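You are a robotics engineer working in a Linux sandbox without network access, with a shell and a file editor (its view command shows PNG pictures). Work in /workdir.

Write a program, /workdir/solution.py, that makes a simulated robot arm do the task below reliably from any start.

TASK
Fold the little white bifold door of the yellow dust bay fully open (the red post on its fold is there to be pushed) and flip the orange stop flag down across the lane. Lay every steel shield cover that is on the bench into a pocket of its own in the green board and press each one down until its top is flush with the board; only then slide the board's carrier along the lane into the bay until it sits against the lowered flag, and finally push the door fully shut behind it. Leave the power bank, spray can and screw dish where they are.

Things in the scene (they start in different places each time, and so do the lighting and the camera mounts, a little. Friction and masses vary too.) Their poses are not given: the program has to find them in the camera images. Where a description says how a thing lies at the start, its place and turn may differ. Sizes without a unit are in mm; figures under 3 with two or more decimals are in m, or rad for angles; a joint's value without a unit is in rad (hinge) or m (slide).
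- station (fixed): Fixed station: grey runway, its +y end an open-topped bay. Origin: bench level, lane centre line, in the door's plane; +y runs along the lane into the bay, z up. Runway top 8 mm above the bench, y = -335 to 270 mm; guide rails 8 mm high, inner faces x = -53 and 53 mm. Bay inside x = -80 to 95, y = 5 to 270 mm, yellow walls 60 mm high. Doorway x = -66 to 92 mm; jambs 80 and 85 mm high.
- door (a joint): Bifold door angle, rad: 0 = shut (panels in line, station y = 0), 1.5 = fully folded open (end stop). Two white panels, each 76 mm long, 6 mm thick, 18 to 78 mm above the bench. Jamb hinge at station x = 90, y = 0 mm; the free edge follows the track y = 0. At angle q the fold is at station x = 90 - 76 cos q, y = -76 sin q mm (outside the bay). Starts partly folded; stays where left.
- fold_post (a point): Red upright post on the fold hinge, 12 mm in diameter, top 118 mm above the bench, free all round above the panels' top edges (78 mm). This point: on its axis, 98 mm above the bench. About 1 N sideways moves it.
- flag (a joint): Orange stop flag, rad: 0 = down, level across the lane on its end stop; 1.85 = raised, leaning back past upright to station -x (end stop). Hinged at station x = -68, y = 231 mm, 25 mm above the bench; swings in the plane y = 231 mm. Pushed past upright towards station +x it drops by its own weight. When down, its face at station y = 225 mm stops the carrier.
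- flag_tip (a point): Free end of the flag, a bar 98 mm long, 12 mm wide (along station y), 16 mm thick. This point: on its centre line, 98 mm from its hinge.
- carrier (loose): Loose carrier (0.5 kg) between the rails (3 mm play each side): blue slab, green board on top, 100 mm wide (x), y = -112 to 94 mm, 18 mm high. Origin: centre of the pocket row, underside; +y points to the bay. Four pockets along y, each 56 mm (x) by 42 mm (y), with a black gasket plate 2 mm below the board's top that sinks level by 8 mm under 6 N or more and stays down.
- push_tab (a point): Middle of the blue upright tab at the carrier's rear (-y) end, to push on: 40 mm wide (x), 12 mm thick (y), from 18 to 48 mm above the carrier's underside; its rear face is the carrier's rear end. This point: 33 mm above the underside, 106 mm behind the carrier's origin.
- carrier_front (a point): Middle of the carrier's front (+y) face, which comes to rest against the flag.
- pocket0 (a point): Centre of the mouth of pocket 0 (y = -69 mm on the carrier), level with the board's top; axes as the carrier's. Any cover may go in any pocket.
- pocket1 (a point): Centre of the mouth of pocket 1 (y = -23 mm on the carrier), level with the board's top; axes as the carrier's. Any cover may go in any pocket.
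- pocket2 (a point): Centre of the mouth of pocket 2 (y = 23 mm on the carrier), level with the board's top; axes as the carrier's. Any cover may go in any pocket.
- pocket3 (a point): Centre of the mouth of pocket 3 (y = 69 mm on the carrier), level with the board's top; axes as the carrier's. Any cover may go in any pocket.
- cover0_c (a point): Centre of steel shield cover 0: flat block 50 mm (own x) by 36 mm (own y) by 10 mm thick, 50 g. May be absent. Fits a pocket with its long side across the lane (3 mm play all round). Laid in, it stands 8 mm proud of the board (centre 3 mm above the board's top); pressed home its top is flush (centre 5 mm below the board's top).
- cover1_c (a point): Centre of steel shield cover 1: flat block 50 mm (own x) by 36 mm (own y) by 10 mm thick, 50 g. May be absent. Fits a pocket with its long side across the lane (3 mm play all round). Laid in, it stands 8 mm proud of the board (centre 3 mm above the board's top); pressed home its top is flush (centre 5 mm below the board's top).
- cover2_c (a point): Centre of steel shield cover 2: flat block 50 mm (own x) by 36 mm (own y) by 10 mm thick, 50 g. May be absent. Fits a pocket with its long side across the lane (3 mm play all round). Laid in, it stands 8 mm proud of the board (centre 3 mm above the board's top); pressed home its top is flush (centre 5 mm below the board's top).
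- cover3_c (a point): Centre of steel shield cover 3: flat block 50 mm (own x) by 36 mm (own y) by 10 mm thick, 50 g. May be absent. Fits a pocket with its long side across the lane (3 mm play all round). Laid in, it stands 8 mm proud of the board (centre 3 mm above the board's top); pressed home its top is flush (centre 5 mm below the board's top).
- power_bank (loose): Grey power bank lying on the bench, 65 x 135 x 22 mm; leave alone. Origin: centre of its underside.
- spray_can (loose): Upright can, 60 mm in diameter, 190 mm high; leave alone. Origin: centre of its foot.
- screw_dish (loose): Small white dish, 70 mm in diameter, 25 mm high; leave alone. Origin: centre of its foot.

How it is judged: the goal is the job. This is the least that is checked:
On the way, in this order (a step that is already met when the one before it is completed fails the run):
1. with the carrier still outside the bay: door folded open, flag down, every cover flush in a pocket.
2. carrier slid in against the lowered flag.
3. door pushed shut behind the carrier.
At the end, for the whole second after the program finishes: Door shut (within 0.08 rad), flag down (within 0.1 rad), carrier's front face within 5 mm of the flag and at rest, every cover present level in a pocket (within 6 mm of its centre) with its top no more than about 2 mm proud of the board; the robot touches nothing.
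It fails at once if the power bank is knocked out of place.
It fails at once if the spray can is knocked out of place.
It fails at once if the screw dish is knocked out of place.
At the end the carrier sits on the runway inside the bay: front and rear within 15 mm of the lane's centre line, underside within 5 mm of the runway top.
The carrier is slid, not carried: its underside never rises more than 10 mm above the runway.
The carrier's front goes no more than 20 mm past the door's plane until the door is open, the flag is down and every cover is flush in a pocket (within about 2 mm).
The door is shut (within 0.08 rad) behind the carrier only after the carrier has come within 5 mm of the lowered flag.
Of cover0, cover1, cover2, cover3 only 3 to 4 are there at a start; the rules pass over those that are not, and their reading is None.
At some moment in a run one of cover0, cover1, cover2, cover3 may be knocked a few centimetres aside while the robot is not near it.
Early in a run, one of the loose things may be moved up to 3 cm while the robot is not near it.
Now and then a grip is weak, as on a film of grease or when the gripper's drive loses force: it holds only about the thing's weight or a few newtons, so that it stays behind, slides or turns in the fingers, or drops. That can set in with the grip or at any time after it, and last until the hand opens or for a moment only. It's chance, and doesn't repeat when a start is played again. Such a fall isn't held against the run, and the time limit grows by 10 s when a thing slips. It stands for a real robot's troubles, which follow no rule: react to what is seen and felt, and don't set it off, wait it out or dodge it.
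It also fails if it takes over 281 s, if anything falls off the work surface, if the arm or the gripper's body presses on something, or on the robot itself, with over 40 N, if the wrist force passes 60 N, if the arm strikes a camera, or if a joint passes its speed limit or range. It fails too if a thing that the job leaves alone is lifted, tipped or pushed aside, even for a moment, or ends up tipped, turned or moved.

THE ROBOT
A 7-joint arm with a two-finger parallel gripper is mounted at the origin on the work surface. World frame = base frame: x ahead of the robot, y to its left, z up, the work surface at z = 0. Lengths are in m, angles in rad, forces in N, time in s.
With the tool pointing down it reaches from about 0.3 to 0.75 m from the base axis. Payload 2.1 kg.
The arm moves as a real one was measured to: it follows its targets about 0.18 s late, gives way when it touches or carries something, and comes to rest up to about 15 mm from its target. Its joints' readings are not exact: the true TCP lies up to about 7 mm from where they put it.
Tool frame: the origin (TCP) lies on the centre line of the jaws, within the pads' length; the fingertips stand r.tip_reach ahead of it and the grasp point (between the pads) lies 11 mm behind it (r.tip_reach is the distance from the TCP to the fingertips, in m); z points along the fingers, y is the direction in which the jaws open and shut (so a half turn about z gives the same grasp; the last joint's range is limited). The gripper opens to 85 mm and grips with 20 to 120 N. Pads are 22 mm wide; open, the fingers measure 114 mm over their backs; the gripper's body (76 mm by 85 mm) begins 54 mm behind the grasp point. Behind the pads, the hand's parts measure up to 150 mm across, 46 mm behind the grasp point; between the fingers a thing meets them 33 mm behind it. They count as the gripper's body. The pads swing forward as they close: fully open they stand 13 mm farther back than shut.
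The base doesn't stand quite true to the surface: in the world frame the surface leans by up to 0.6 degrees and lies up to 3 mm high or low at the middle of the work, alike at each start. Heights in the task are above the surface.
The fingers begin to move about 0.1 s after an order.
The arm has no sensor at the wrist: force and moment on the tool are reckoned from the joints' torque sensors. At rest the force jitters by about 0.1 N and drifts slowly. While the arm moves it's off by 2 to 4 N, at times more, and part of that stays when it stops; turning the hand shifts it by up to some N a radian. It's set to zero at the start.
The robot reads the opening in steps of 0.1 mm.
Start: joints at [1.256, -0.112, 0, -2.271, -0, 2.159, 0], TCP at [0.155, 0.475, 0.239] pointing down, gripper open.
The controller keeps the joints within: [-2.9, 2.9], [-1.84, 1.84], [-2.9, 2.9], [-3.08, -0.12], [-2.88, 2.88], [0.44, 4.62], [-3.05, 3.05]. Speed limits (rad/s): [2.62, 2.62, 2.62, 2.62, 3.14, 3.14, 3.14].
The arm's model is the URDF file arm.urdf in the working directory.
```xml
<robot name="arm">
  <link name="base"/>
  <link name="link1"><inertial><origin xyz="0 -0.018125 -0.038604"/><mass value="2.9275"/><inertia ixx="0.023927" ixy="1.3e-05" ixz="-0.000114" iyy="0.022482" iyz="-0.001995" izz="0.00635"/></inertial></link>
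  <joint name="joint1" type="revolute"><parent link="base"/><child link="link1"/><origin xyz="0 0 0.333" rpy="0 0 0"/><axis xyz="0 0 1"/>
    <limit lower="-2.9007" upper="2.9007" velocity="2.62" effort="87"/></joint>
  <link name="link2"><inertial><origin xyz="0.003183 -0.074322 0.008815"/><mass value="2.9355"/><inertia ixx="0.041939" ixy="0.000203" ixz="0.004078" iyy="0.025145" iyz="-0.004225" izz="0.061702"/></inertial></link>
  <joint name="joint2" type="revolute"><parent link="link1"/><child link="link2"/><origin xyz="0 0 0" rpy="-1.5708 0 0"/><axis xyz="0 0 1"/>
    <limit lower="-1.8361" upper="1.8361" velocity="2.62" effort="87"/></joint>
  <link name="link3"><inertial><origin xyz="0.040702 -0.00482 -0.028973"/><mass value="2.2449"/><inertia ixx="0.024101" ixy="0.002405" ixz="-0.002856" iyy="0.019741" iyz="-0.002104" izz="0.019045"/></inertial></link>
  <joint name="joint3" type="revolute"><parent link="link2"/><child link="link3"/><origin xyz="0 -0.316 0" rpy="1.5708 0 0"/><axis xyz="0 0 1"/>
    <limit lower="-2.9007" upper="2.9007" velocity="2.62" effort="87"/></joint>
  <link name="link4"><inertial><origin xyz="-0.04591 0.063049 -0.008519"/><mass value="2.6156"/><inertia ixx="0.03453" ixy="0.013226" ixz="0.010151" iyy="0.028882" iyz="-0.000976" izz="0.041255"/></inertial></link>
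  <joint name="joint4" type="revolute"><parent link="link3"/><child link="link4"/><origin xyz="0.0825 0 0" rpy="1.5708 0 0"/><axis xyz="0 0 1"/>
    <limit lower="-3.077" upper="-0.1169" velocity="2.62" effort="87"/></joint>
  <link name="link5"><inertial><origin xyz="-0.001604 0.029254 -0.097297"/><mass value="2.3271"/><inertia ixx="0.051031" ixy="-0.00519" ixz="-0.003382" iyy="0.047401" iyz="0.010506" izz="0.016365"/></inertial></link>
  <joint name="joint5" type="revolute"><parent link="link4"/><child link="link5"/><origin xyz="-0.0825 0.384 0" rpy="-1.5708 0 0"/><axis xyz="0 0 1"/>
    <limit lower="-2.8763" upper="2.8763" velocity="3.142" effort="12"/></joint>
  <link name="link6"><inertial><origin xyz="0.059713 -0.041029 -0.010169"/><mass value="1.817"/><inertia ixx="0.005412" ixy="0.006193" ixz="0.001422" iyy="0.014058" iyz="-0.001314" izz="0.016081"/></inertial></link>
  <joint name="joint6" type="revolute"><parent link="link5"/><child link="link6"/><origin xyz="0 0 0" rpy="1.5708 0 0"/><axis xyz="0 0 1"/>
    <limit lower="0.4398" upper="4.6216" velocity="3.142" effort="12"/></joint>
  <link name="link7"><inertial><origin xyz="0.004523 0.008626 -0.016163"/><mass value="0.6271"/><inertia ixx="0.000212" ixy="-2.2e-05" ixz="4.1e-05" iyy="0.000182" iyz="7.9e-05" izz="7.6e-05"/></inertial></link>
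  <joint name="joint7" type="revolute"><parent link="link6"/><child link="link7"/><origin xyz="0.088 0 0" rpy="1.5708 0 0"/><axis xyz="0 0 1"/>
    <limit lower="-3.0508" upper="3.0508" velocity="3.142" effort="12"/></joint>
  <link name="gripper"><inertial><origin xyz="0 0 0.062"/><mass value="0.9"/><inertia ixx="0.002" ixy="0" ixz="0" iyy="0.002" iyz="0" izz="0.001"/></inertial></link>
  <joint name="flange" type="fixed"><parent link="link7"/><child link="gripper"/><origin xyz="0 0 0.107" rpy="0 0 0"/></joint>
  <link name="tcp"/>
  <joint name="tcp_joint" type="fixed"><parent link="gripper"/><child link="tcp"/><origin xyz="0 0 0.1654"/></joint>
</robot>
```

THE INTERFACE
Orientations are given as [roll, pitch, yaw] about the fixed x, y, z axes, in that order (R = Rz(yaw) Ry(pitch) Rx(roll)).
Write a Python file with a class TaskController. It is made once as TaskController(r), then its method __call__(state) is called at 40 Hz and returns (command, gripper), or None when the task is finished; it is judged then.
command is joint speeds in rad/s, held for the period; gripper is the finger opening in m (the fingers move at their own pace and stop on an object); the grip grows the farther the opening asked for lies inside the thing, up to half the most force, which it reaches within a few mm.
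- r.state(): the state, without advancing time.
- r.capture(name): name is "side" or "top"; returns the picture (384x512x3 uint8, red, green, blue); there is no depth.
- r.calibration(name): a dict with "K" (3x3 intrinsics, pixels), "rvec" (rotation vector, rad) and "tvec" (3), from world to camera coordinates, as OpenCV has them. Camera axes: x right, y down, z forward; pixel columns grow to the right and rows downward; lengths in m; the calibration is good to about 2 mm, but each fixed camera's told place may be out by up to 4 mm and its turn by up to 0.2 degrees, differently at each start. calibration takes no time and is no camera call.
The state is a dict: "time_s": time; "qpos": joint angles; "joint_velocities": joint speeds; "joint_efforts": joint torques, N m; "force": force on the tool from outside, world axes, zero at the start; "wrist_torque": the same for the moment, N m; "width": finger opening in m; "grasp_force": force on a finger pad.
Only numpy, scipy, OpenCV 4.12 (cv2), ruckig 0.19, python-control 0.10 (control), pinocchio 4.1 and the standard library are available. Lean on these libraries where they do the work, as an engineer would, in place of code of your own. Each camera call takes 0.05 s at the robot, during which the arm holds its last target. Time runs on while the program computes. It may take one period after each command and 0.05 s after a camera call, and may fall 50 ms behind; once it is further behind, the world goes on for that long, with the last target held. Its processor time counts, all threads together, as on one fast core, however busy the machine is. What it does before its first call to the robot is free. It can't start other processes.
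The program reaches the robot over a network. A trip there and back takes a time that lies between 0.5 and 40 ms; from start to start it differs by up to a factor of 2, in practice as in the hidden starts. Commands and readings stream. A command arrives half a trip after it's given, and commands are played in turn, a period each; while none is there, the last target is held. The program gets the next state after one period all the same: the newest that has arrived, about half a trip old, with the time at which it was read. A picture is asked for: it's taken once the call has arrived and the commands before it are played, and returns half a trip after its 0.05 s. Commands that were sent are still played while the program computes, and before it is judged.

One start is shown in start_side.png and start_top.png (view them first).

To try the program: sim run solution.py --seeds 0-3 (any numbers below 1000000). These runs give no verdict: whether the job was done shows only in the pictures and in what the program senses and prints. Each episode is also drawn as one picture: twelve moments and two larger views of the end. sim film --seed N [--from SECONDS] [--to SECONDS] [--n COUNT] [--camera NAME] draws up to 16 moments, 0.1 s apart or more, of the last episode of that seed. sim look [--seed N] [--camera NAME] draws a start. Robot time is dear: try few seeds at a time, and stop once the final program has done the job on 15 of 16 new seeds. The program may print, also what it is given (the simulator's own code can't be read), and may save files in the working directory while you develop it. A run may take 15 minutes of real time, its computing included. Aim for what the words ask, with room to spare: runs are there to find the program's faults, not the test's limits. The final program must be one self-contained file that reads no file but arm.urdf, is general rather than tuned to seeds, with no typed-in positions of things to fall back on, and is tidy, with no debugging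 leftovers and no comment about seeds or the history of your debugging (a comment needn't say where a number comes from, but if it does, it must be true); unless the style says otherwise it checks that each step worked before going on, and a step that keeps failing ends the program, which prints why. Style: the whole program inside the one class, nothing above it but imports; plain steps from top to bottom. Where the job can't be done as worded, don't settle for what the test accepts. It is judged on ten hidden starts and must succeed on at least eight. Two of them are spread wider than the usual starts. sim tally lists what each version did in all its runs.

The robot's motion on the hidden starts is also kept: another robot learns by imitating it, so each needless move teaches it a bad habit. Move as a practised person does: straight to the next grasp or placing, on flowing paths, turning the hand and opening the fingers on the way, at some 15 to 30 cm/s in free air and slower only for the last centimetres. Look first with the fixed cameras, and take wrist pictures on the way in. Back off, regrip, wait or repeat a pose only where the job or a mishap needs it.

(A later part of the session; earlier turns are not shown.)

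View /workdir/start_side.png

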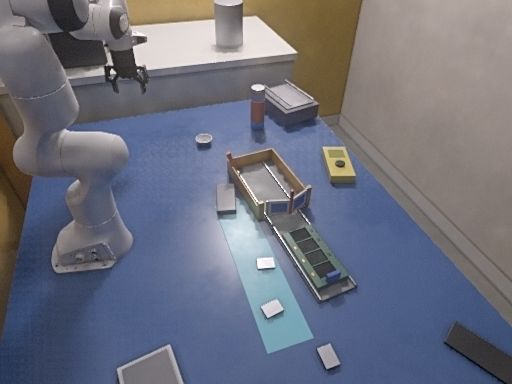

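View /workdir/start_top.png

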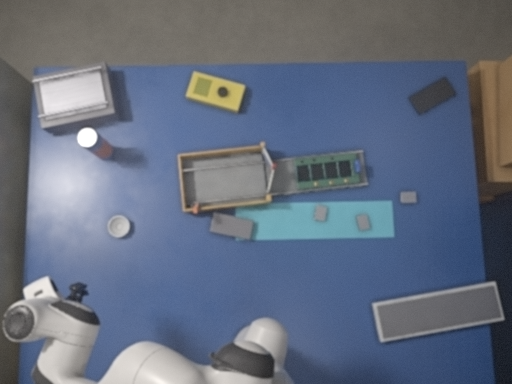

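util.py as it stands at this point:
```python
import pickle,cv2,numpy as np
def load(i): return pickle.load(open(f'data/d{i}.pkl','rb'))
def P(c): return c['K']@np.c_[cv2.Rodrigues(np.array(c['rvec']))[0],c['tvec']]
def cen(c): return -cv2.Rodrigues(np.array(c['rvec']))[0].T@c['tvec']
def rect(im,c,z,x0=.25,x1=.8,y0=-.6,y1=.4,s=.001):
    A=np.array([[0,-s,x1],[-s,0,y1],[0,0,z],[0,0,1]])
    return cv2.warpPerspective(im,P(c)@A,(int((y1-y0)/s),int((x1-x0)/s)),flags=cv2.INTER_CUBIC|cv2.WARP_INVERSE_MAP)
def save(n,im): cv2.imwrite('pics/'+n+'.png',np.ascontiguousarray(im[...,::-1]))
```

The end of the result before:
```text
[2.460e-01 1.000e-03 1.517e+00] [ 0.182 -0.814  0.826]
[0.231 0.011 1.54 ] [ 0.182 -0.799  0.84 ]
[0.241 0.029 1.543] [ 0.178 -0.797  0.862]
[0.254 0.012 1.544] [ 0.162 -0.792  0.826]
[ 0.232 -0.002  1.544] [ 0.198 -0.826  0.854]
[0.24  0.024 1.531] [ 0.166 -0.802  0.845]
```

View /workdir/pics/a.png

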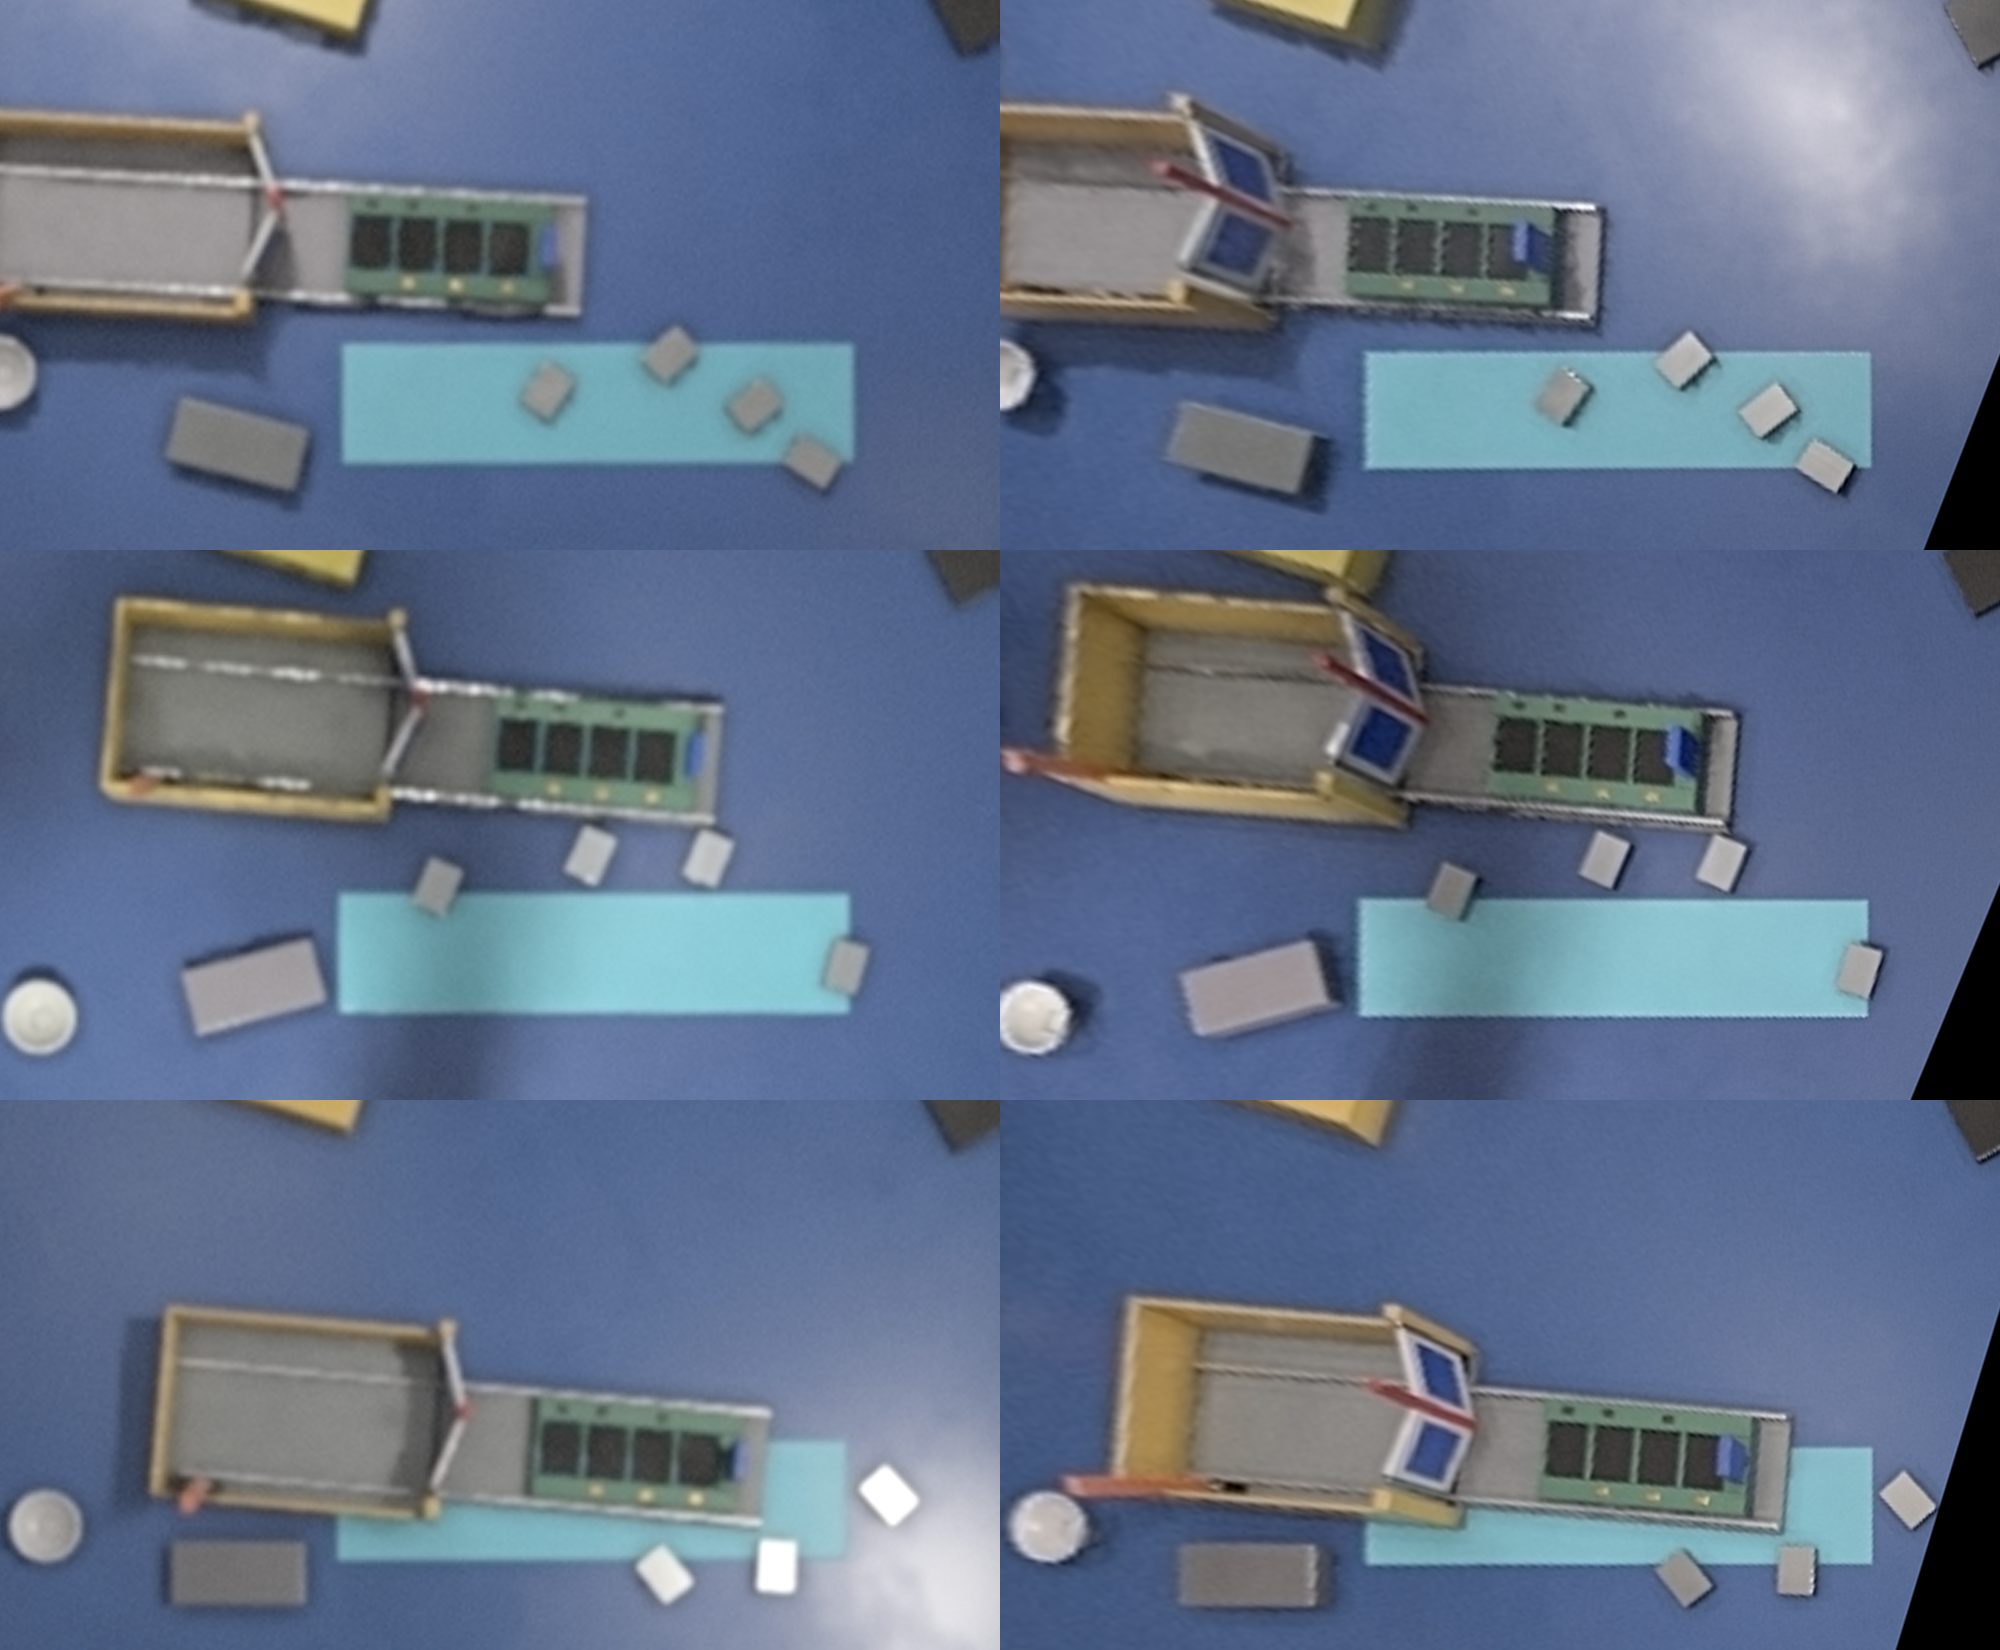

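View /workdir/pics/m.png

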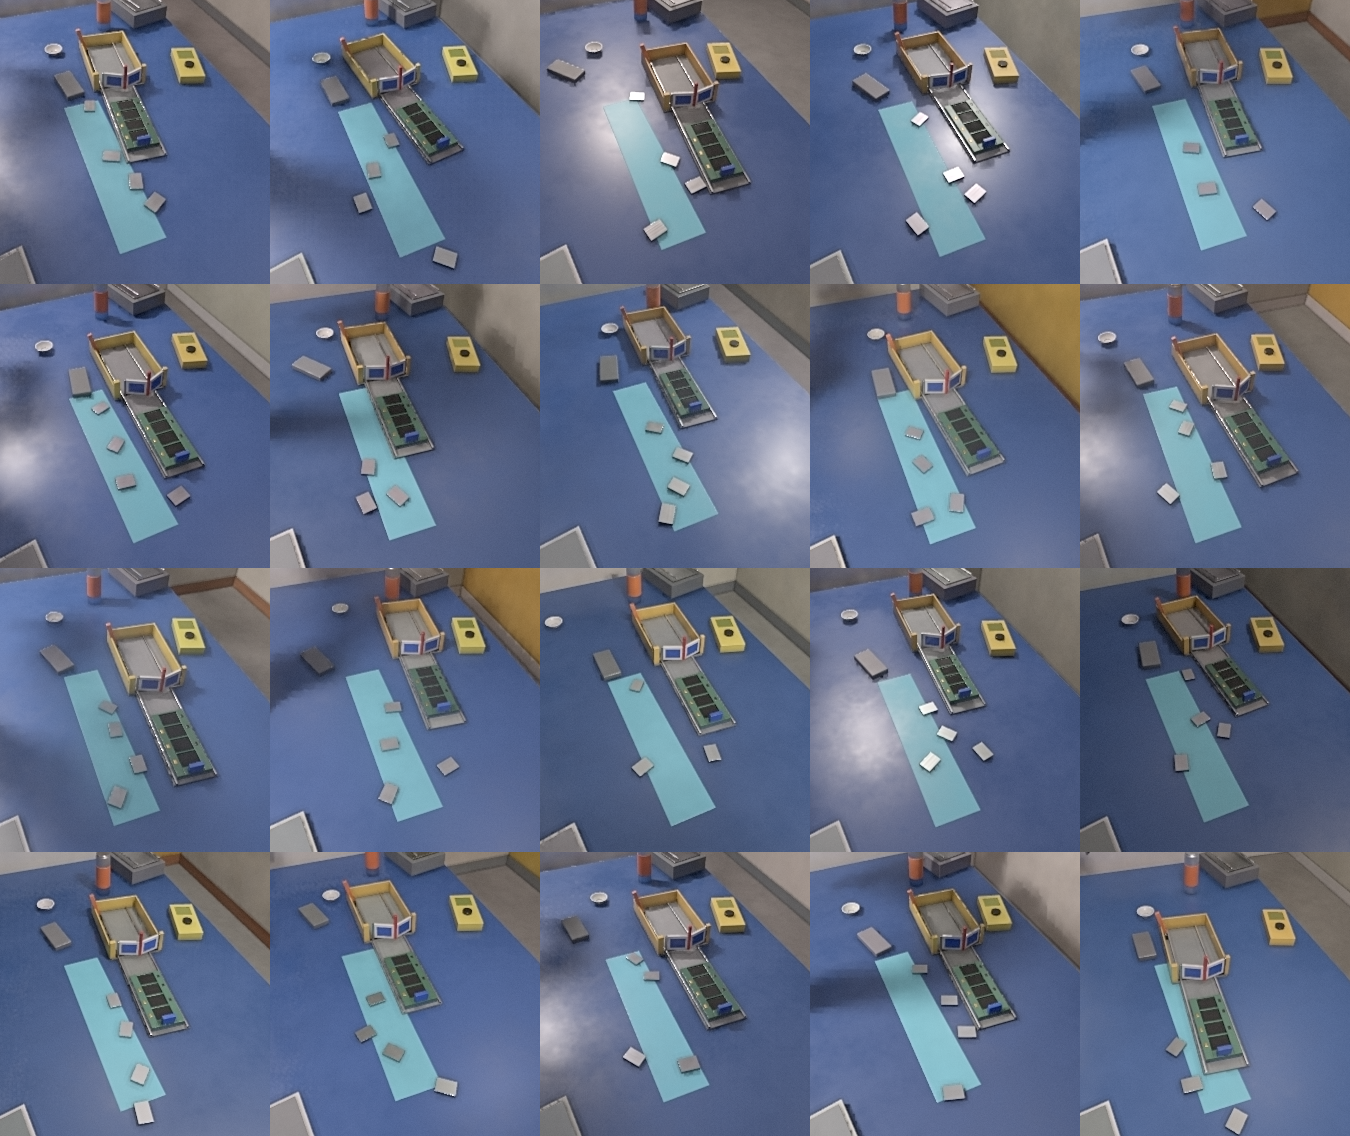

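```bash
cd /workdir; cat > probe2.py <<'E'
import numpy as np, pickle, pinocchio as pin
class TaskController:
    def __init__(s,r):
        s.m=pin.buildModelFromUrdf('arm.urdf'); s.d=s.m.createData(); s.f=s.m.getFrameId('tcp')
        s.r=r; s.log=[]; s.pics=[]; s.g=s.run(); s.w=.085
    def fk(s,q):
        pin.framesForwardKinematics(s.m,s.d,q); return s.d.oMf[s.f].copy()
    def ik(s,p,q):
        R=pin.rpy.rpyToMatrix(np.pi,0,p[3]); q=q.copy()
        for _ in range(4):
            T=s.fk(q); e=np.r_[p[:3]-T.translation,pin.log3(R@T.rotation.T)]
            J=pin.computeFrameJacobian(s.m,s.d,q,s.f,pin.LOCAL_WORLD_ALIGNED); k=[0,1,3,4,5,6]
            q[k]+=np.linalg.solve(J[:,k],e)
        return q
    def __call__(s,st):
        s.st=st
        try: q=next(s.g)
        except StopIteration:
            pickle.dump((s.log,s.pics,{c:s.r.calibration(c) for c in('top','side')}),open('data/p2.pkl','wb')); return None
        v=(q-s.q)*40; s.q=q
        s.log.append(dict(st,qt=q,p=s.p.copy(),x=s.fk(st['qpos']).translation,w=s.w))
        return v,s.w
    def go(s,p,v=.25,fs=None):
        p=np.array(p,float);T=max(np.linalg.norm(p[:3]-s.p[:3])/v,abs(p[3]-s.p[3])/1.5);n=int(T*40)+1
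        u=np.r_[np.linspace(0,1,n+1),np.ones(16)];h=np.hanning(18)[1:-1];u=np.convolve(u,h/h.sum())[:len(u)]
        a=s.p.copy();f0=s.st['force'][2]
        for k in u:
            s.p=a+k*(p-a); yield s.ik(s.p,s.q)
            if fs and s.st['force'][2]-f0>fs: break
    def hold(s,t):
        for _ in range(int(t*40)): yield s.q
    def pic(s): s.pics.append((s.st,s.r.capture('side'),s.r.capture('top')))
    def run(s):
        s.q=s.st['qpos'].copy(); s.p=np.r_[s.fk(s.q).translation,1.256]
        h=np.pi/2
        yield from s.go([.45,.2,.18,h]); yield from s.hold(1); s.pic()
        yield from s.go([.45,.0,.18,0]);
        yield from s.go([.53,-.2,.09,-h]); yield from s.hold(1); s.pic()
        s.w=.05; yield from s.hold(.8); s.pic()
        s.w=0; yield from s.hold(.8); s.pic()
        for d in ([.003,0],[0,.003],[-.003,0],[0,-.003]):
            yield from s.go(s.p+[*d,0,0],.03); yield from s.hold(.5)
        for x,y in((.36,-.15),(.62,-.38),(.38,-.4)):
            yield from s.go([x,y,.09,-h]);yield from s.go([x,y,.03,-h]); yield from s.hold(.5)
            yield from s.go([x,y,-.03,-h],.02,18); yield from s.hold(.6); s.pic()
            yield from s.go([x,y,.09,-h])
        yield from s.go([.53,-.2,.09,0]);yield from s.hold(.6); s.pic()
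E
sim run probe2.py --seeds 8; cat > pl.py <<'E'
from util import *
import matplotlib.pyplot as plt
L,pics,cal=pickle.load(open('data/p2.pkl','rb'))
g=lambda k:np.array([l[k] for l in L]);t=g('time_s')
f,a=plt.subplots(5,1,figsize=(18,16),sharex=True)
a[0].plot(t,g('p')[:,:3]);a[0].plot(t,g('x'),'--');a[1].plot(t,(g('x')-g('p')[:,:3])*1e3);a[1].set_ylim(-15,15)
a[2].plot(t,g('qpos')-g('qt'));a[2].set_ylim(-.03,.03);a[2].legend(range(1,8));a[3].plot(t,g('force'));a[4].plot(t,g('width'));a[4].plot(t,g('w'))
for x in a:x.grid()
plt.tight_layout();plt.savefig('pics/a.png')
o=[]
for st,s,tp in pics:
    import pinocchio as pin
    m=pin.buildModelFromUrdf('arm.urdf');d=m.createData();pin.framesForwardKinematics(m,d,st['qpos']);x=d.oMf[m.getFrameId('tcp')].translation
    u=P(cal['side'])@np.r_[x,1];u=u[:2]/u[2]
    c=cv2.resize(cv2.getRectSubPix(s,(91,91),(u[0],u[1]-15)),None,fx=5,fy=5,interpolation=cv2.INTER_CUBIC);cv2.circle(c,(227,227+75),2,(255,0,0),-1)
    o.append(np.vstack([c,tp[:,:455]]))
save('b',np.vstack([np.hstack(o[:4]),np.hstack(o[4:8])]))
E
python pl.py
```

View /workdir/pics/a.png

View /workdir/pics/b.png

```text
seed 8: ran (37.14 s, 0.06 s of it while the program computed)
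  peaks (forces smoothed over 0.04 s; joint_speed as a share of its limit): {'wrist_N': 18.43, 'joint_speed': 0.42}
seed 8 drawn, picture: /workdir/pics/film_23_8.png
1 run
```

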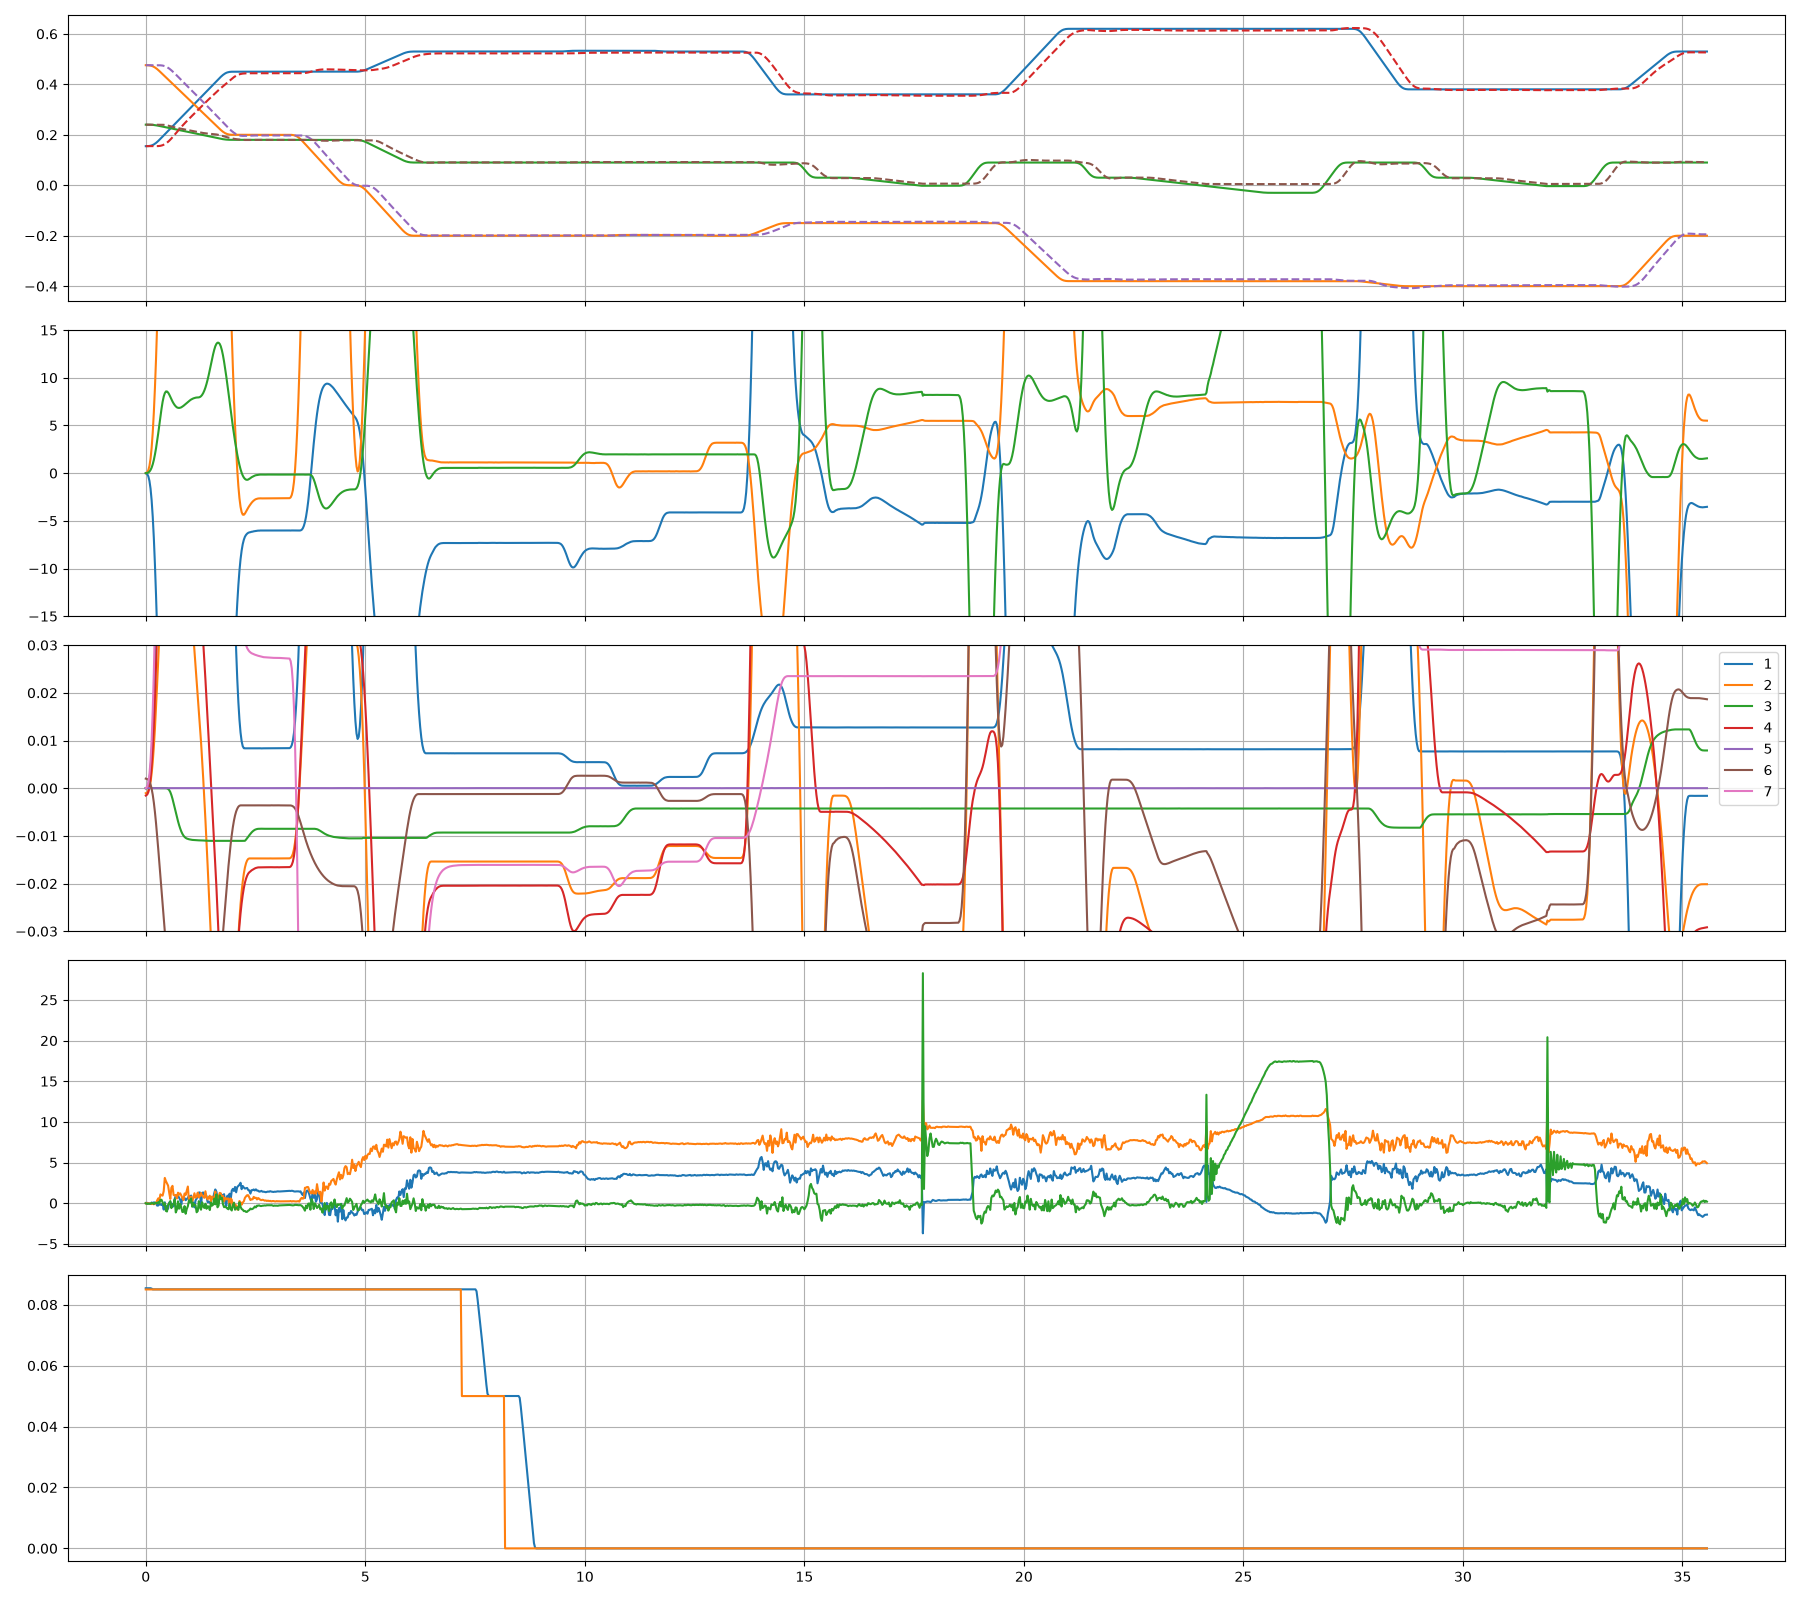

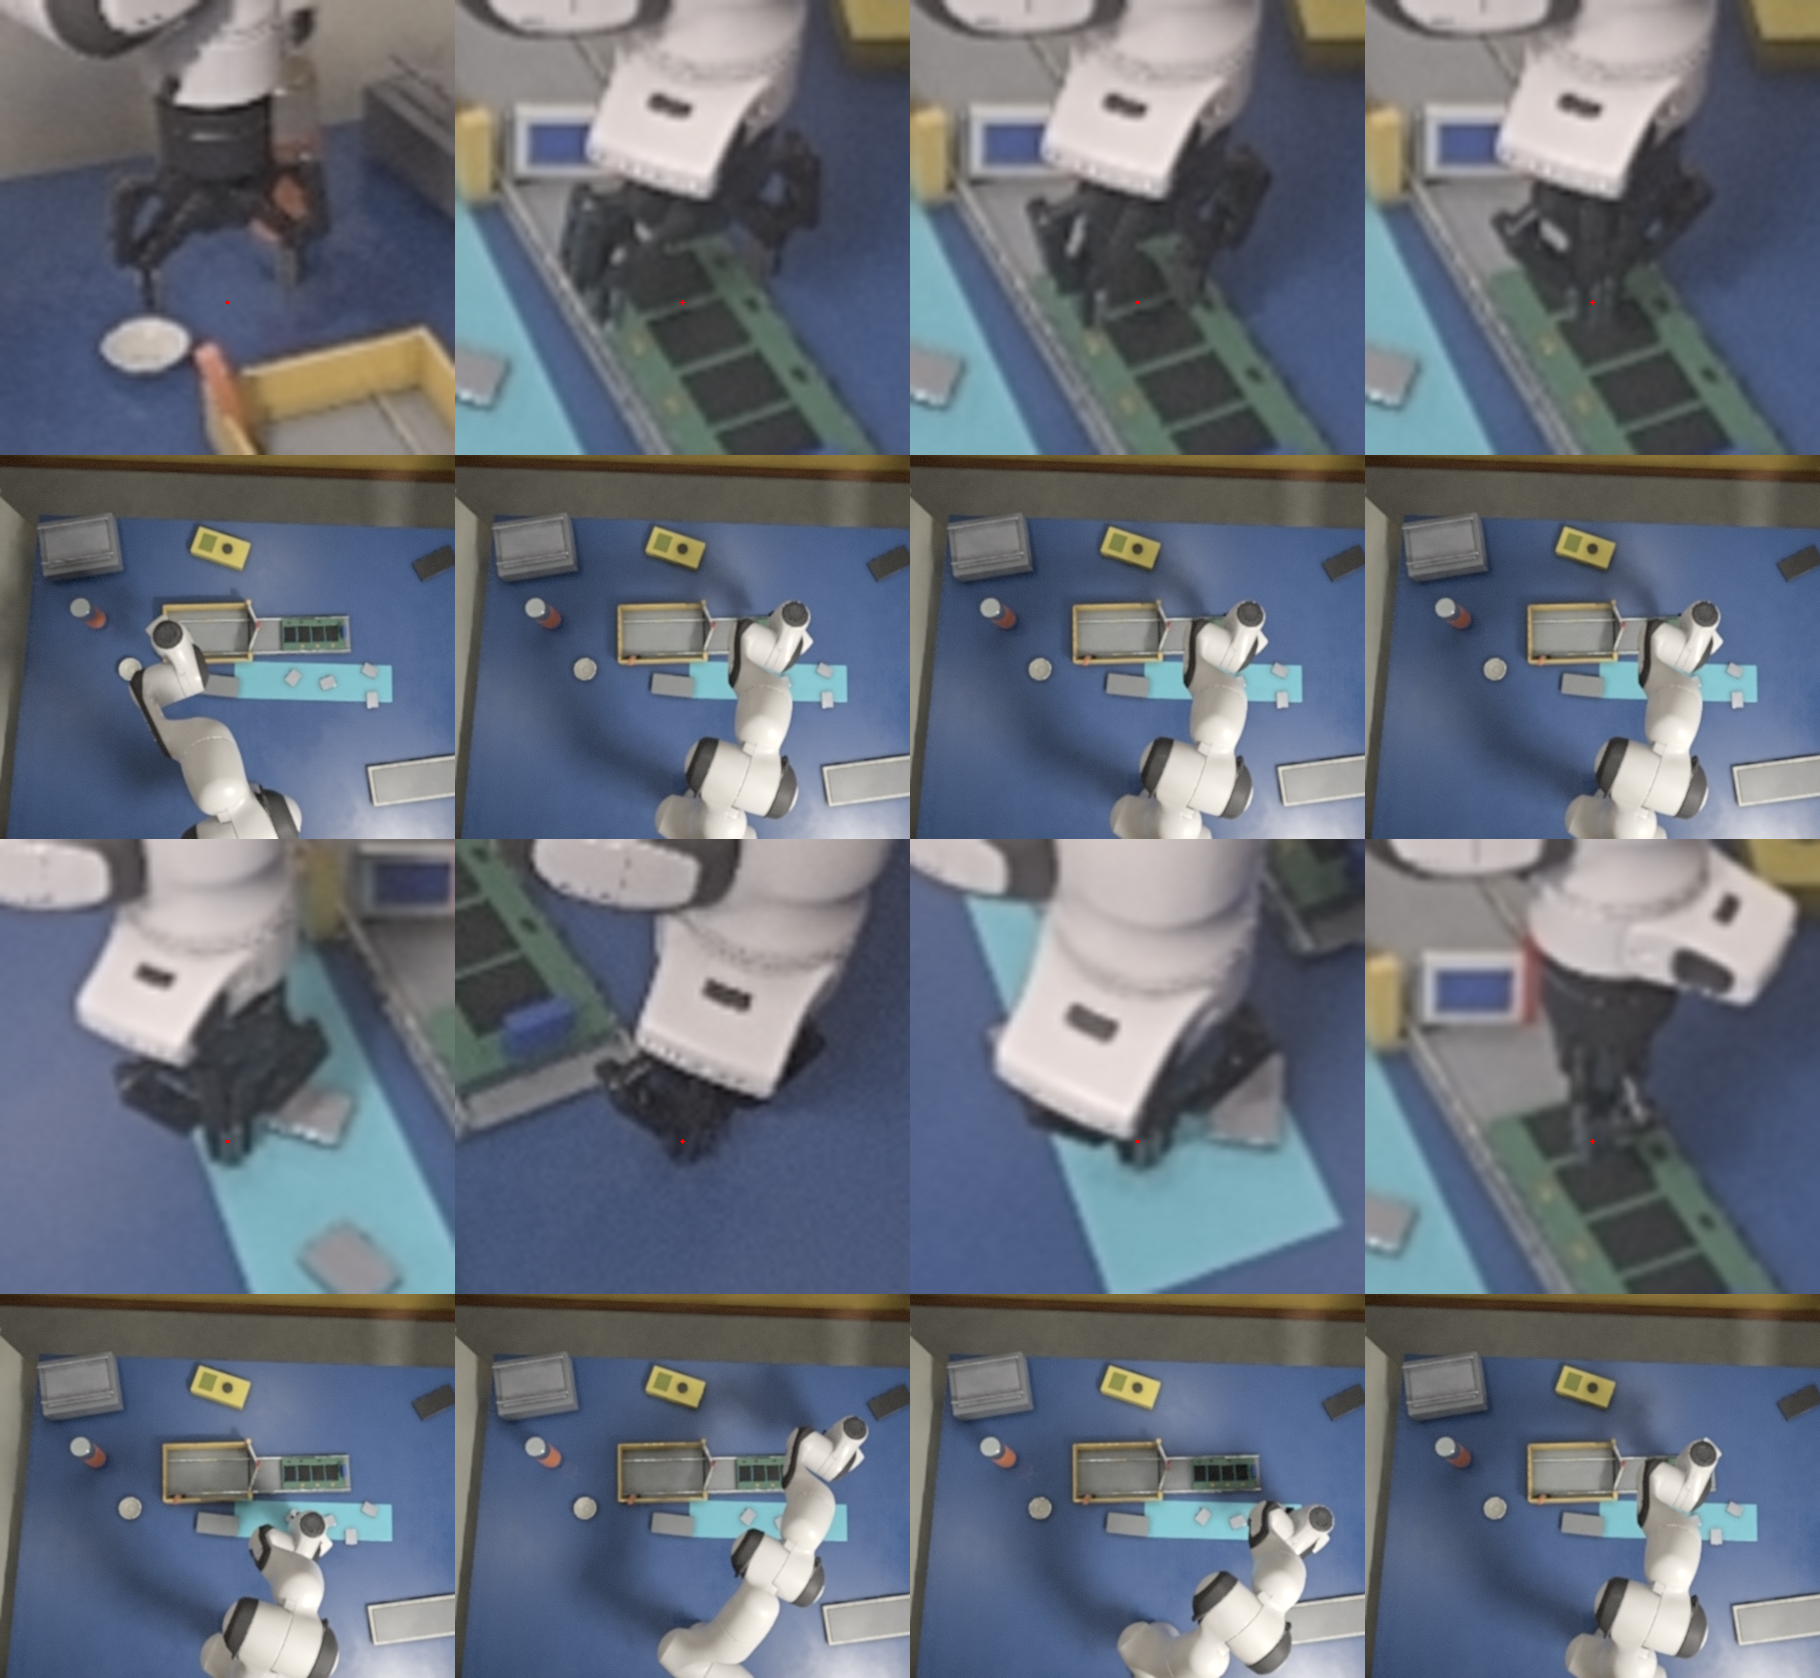

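```bash
cd /workdir; cat > ident.py <<'E'
from util import *
import pinocchio as pin
from scipy.optimize import least_squares,lsq_linear
from scipy.signal import savgol_filter as sg
np.set_printoptions(precision=3,suppress=True,linewidth=150)
L,pics,cal=pickle.load(open('data/p2.pkl','rb'))
g=lambda k:np.array([l[k] for l in L]);t=g('time_s');q=g('qpos');qt=g('qt');v=g('joint_velocities');F=g('force')
print(np.unique(np.diff(t).round(4),return_counts=True),t[:6])
print('noise',q[300:330].std(0)*1e3,v[300:330].std(0))
for st,_,_ in pics: pass
m=pin.buildModelFromUrdf('arm.urdf');d=m.createData();f=m.getFrameId('tcp')
for st,_,_ in pics:
    pin.framesForwardKinematics(m,d,st['qpos']);print(d.oMf[f].translation*1e3,pin.rpy.matrixToRpy(d.oMf[f].rotation))
vs=sg(q,7,3,deriv=1,delta=.025,axis=0);a=sg(q,9,3,deriv=2,delta=.025,axis=0)
ok=np.convolve(np.r_[0,np.abs(np.diff(t)-.025)>.012]|(F[:,2]>3),np.ones(15),'same')==0
for off in (0,-.1654):
 for dl in (1,1.5,2,2.5,3,3.5,4):
  qd=np.array([np.interp(np.arange(len(t))-dl,np.arange(len(t)),qt[:,j]) for j in range(7)]).T
  A=[];b=[]
  for i in np.where(ok)[0]:
    J=pin.computeFrameJacobian(m,d,q[i],f,pin.LOCAL).copy();J[:3]+=np.cross(J[3:].T,[0,0,off]).T
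    Jt=J[:3].T@J[:3];Jr=J[3:].T@J[3:];e=qd[i]-q[i]
    tau=pin.rnea(m,d,q[i],vs[i],a[i])-pin.computeGeneralizedGravity(m,d,q[i])
    R=np.c_[np.diag(e),Jt@e,Jr@e,-np.diag(vs[i]),-Jt@vs[i],-Jr@vs[i],-np.diag(np.sign(vs[i])),-np.diag(a[i]),np.eye(7)]
    k=np.abs(vs[i])>.02
    A.append(R[k]);b.append(tau[k])
  A=np.vstack(A);b=np.hstack(b)
  K=np.array([40,30,50,25,35,25,10,400,15])
  x=np.linalg.lstsq(A[:,9:],b-A[:,:9]@K,rcond=None)[0]
  print(off,dl,'rms',np.std(A[:,9:]@x+A[:,:9]@K-b).round(3),'D',x[:9],'F',x[9:16],'arm',x[16:23],'bias',x[23:])
  k=[i for i in range(A.shape[1]) if i not in(7,6)]
  x=np.linalg.lstsq(A[:,k],b-A[:,7]*400-A[:,6]*10,rcond=None)[0];print('   free',np.std(A[:,k]@x+A[:,7]*400+A[:,6]*10-b).round(3),x[:7])
E
python ident.py
```

```text
(array([0.008, 0.025, 0.208, 0.208, 0.217]), array([   1, 1363,    4,    1,    2])) [0.    0.008 0.033 0.058 0.083 0.108]
noise [0.006 0.005 0.004 0.004 0.003 0.004 0.004] [0.001 0.001 0.001 0.002 0.002 0.002 0.001]
[443.985 197.356 179.847] [-3.136  0.002  1.543]
[ 522.674 -198.873   90.548] [ 3.135 -0.    -1.556]
[ 522.682 -198.876   90.552] [ 3.135 -0.    -1.556]
[ 522.695 -198.879   90.564] [ 3.135 -0.    -1.556]
[ 354.785 -144.52     6.218] [ 3.134  0.002 -1.586]
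[ 613.197 -372.532    4.486] [ 3.126  0.005 -1.596]
[ 377.001 -395.729    5.131] [ 3.133  0.005 -1.597]
[ 526.476 -194.504   91.566] [ 3.141 -0.01  -0.026]
0 1 rms 0.921 D [ 10.004   5.301 -54.425  10.082   0.      3.016   2.447  61.632   3.183] F [ 1.553  1.185  4.152  1.773 -0.     0.397  0.677] arm [ 2.464  0.905  3.625  1.592  0.    -0.141  0.521] bias [-0.011  0.385 -1.038 -0.576  0.    -0.64   0.077]
   free 0.771 [-89.05   -0.487   0.047  -3.623   0.     66.502   4.639]
0 1.5 rms 0.818 D [  9.189   5.356 -52.963   9.584   0.      2.883   2.319  59.471   3.05 ] F [ 1.421  1.131  3.706  1.739 -0.     0.418  0.648] arm [ 2.122  0.821  3.313  1.404  0.    -0.135  0.45 ] bias [ 0.034  0.396 -0.875 -0.553  0.    -0.603  0.094]
   free 0.687 [-83.377   3.044  -5.669  -0.613  -0.     69.167   5.432]
0 2 rms 0.72 D [  8.375   5.412 -51.502   9.086   0.      2.75    2.192  57.31    2.917] F [ 1.289  1.078  3.259  1.705 -0.     0.439  0.62 ] arm [ 1.78   0.738  3.001  1.216  0.    -0.129  0.38 ] bias [ 0.079  0.406 -0.713 -0.53   0.    -0.567  0.111]
   free 0.604 [-74.255   7.473 -10.264   2.494   0.     71.98    6.388]
0 2.5 rms 0.632 D [  7.582   5.446 -49.632   8.602   0.      2.594   2.06   54.848   2.773] F [ 1.172  1.02   2.846  1.669 -0.     0.457  0.599] arm [ 1.454  0.642  2.677  1.034  0.    -0.123  0.314] bias [ 0.119  0.411 -0.566 -0.508  0.    -0.533  0.124]
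   free 0.525 [-61.407  12.836 -12.572   5.06    0.     74.643   7.402]
0 3 rms 0.551 D [  6.788   5.48  -47.762   8.118   0.      2.439   1.928  52.387   2.629] F [ 1.055  0.963  2.433  1.634 -0.     0.476  0.578] arm [ 1.127  0.546  2.352  0.852  0.    -0.118  0.248] bias [ 0.159  0.417 -0.419 -0.485  0.    -0.5    0.137]
   free 0.45 [-43.656  18.673 -14.962   7.267  -0.     77.07    8.533]
0 3.5 rms 0.483 D [  6.02    5.484 -45.677   7.651   0.      2.257   1.793  49.598   2.474] F [ 0.955  0.905  2.063  1.597 -0.     0.492  0.564] arm [ 0.824  0.439  2.015  0.678  0.    -0.114  0.187] bias [ 0.193  0.417 -0.29  -0.462  0.    -0.469  0.146]
   free 0.381 [-25.273  24.145 -17.615   8.357   0.     78.757   9.469]
0 4 rms 0.428 D [  5.252   5.488 -43.592   7.185   0.      2.076   1.657  46.809   2.32 ] F [ 0.855  0.846  1.693  1.561 -0.     0.509  0.55 ] arm [ 0.52   0.331  1.678  0.505  0.    -0.11   0.127] bias [ 0.227  0.417 -0.161 -0.44   0.    -0.439  0.155]
   free 0.32 [-11.326  28.423 -23.438   8.172  -0.     79.521   9.925]
-0.1654 1 rms 0.743 D [11.682  6.998 -5.137  9.453  0.     3.881  2.487 53.731  3.151] F [ 1.821  1.677  3.464  1.56  -0.     0.431  0.674] arm [2.481 1.101 2.374 1.189 0.    0.182 0.521] bias [-0.149  0.234 -0.942 -0.252  0.    -0.252  0.072]
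   free 0.613 [-85.71  -16.496  13.841   7.703   0.     24.322   5.422]
-0.1654 1.5 rms 0.639 D [10.747  6.942 -6.871  9.003  0.     3.766  2.356 52.074  3.021] F [ 1.679  1.618  3.067  1.523 -0.     0.43   0.646] arm [2.137 0.995 2.137 1.038 0.    0.171 0.45 ] bias [-0.098  0.252 -0.8   -0.241  0.    -0.24   0.09 ]
   free 0.538 [-79.212 -13.438   6.908  10.485  -0.     24.548   6.441]
-0.1654 2 rms 0.538 D [ 9.813  6.885 -8.604  8.553  0.     3.652  2.225 50.416  2.89 ] F [ 1.536  1.56   2.669  1.487 -0.     0.43   0.618] arm [1.793 0.888 1.9   0.888 0.    0.161 0.38 ] bias [-0.047  0.271 -0.657 -0.23   0.    -0.228  0.107]
   free 0.463 [-68.74   -9.49    1.693  13.461   0.     24.737   7.691]
-0.1654 2.5 rms 0.445 D [ 8.91   6.817 -9.64   8.115  0.     3.512  2.09  48.413  2.749] F [ 1.409  1.498  2.301  1.449 -0.     0.43   0.597] arm [1.465 0.769 1.645 0.743 0.    0.149 0.314] bias [-0.001  0.283 -0.528 -0.218  0.    -0.217  0.12 ]
   free 0.391 [-54.083  -4.774  -0.838  15.99    0.     24.825   9.064]
-0.1654 3 rms 0.355 D [  8.008   6.748 -10.676   7.676   0.      3.372   1.955  46.41    2.608] F [ 1.282  1.436  1.932  1.412 -0.     0.43   0.576] arm [1.137 0.651 1.389 0.598 0.    0.137 0.248] bias [ 0.045  0.295 -0.399 -0.205  0.    -0.207  0.134]
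   free 0.318 [-33.604   0.582  -2.662  18.367  -0.     24.79   10.695]
-0.1654 3.5 rms 0.276 D [  7.144   6.66  -11.147   7.25    0.      3.204   1.816  44.025   2.456] F [ 1.174  1.373  1.601  1.373 -0.     0.431  0.562] arm [0.832 0.522 1.116 0.459 0.    0.125 0.187] bias [ 0.085  0.301 -0.285 -0.192  0.    -0.197  0.143]
   free 0.25 [-12.202   5.639  -4.49   19.772   0.     24.57   12.259]
-0.1654 4 rms 0.207 D [  6.28    6.572 -11.618   6.825   0.      3.036   1.678  41.641   2.303] F [ 1.065  1.31   1.27   1.335 -0.     0.432  0.549] arm [0.527 0.393 0.842 0.321 0.    0.113 0.127] bias [ 0.124  0.308 -0.171 -0.179  0.    -0.187  0.153]
   free 0.186 [ 4.691  9.872 -9.296 20.101 -0.    24.196 13.551]
```

```bash
cd /workdir; sed -i 's/for off in (0,-.1654)/for off in (-.1654,)/; s/for dl in (1,1.5,2,2.5,3,3.5,4)/for dl in (4.5,5,5.5,6)/' ident.py; python ident.py | tail -8
```

```text
-0.1654 4.5 rms 0.158 D [  5.457   6.457 -11.676   6.414   0.      2.838   1.537  38.853   2.141] F [ 0.977  1.249  0.985  1.298 -0.     0.433  0.542] arm [0.25  0.257 0.549 0.192 0.    0.1   0.073] bias [ 0.156  0.31  -0.073 -0.164  0.    -0.178  0.159]
   free 0.137 [ 10.175  12.445 -17.096  18.923   0.     23.767  13.999]
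-0.1654 5 rms 0.141 D [  4.634   6.343 -11.733   6.004   0.      2.64    1.395  36.064   1.978] F [ 0.888  1.188  0.701  1.26  -0.     0.434  0.536] arm [-0.026  0.121  0.257  0.064  0.     0.088  0.02 ] bias [ 0.189  0.311  0.024 -0.15   0.    -0.169  0.165]
   free 0.116 [  2.101  13.573 -29.362  16.281   0.     23.414  13.352]
-0.1654 5.5 rms 0.157 D [  3.854   6.195 -11.552   5.607   0.      2.412   1.252  32.866   1.805] F [ 0.822  1.131  0.469  1.224 -0.     0.437  0.535] arm [-0.266 -0.019 -0.052 -0.053  0.     0.077 -0.025] bias [ 0.213  0.309  0.106 -0.134  0.    -0.161  0.167]
   free 0.128 [ -8.799  13.811 -41.933  13.197   0.     23.14   12.185]
-0.1654 6 rms 0.197 D [  3.074   6.048 -11.37    5.211   0.      2.183   1.109  29.667   1.632] F [ 0.756  1.074  0.237  1.189 -0.     0.439  0.535] arm [-0.506 -0.159 -0.36  -0.169  0.     0.065 -0.07 ] bias [ 0.238  0.306  0.187 -0.119  0.    -0.153  0.17 ]
   free 0.162 [-23.492  13.431 -56.349   9.57    0.     22.957  10.488]
```

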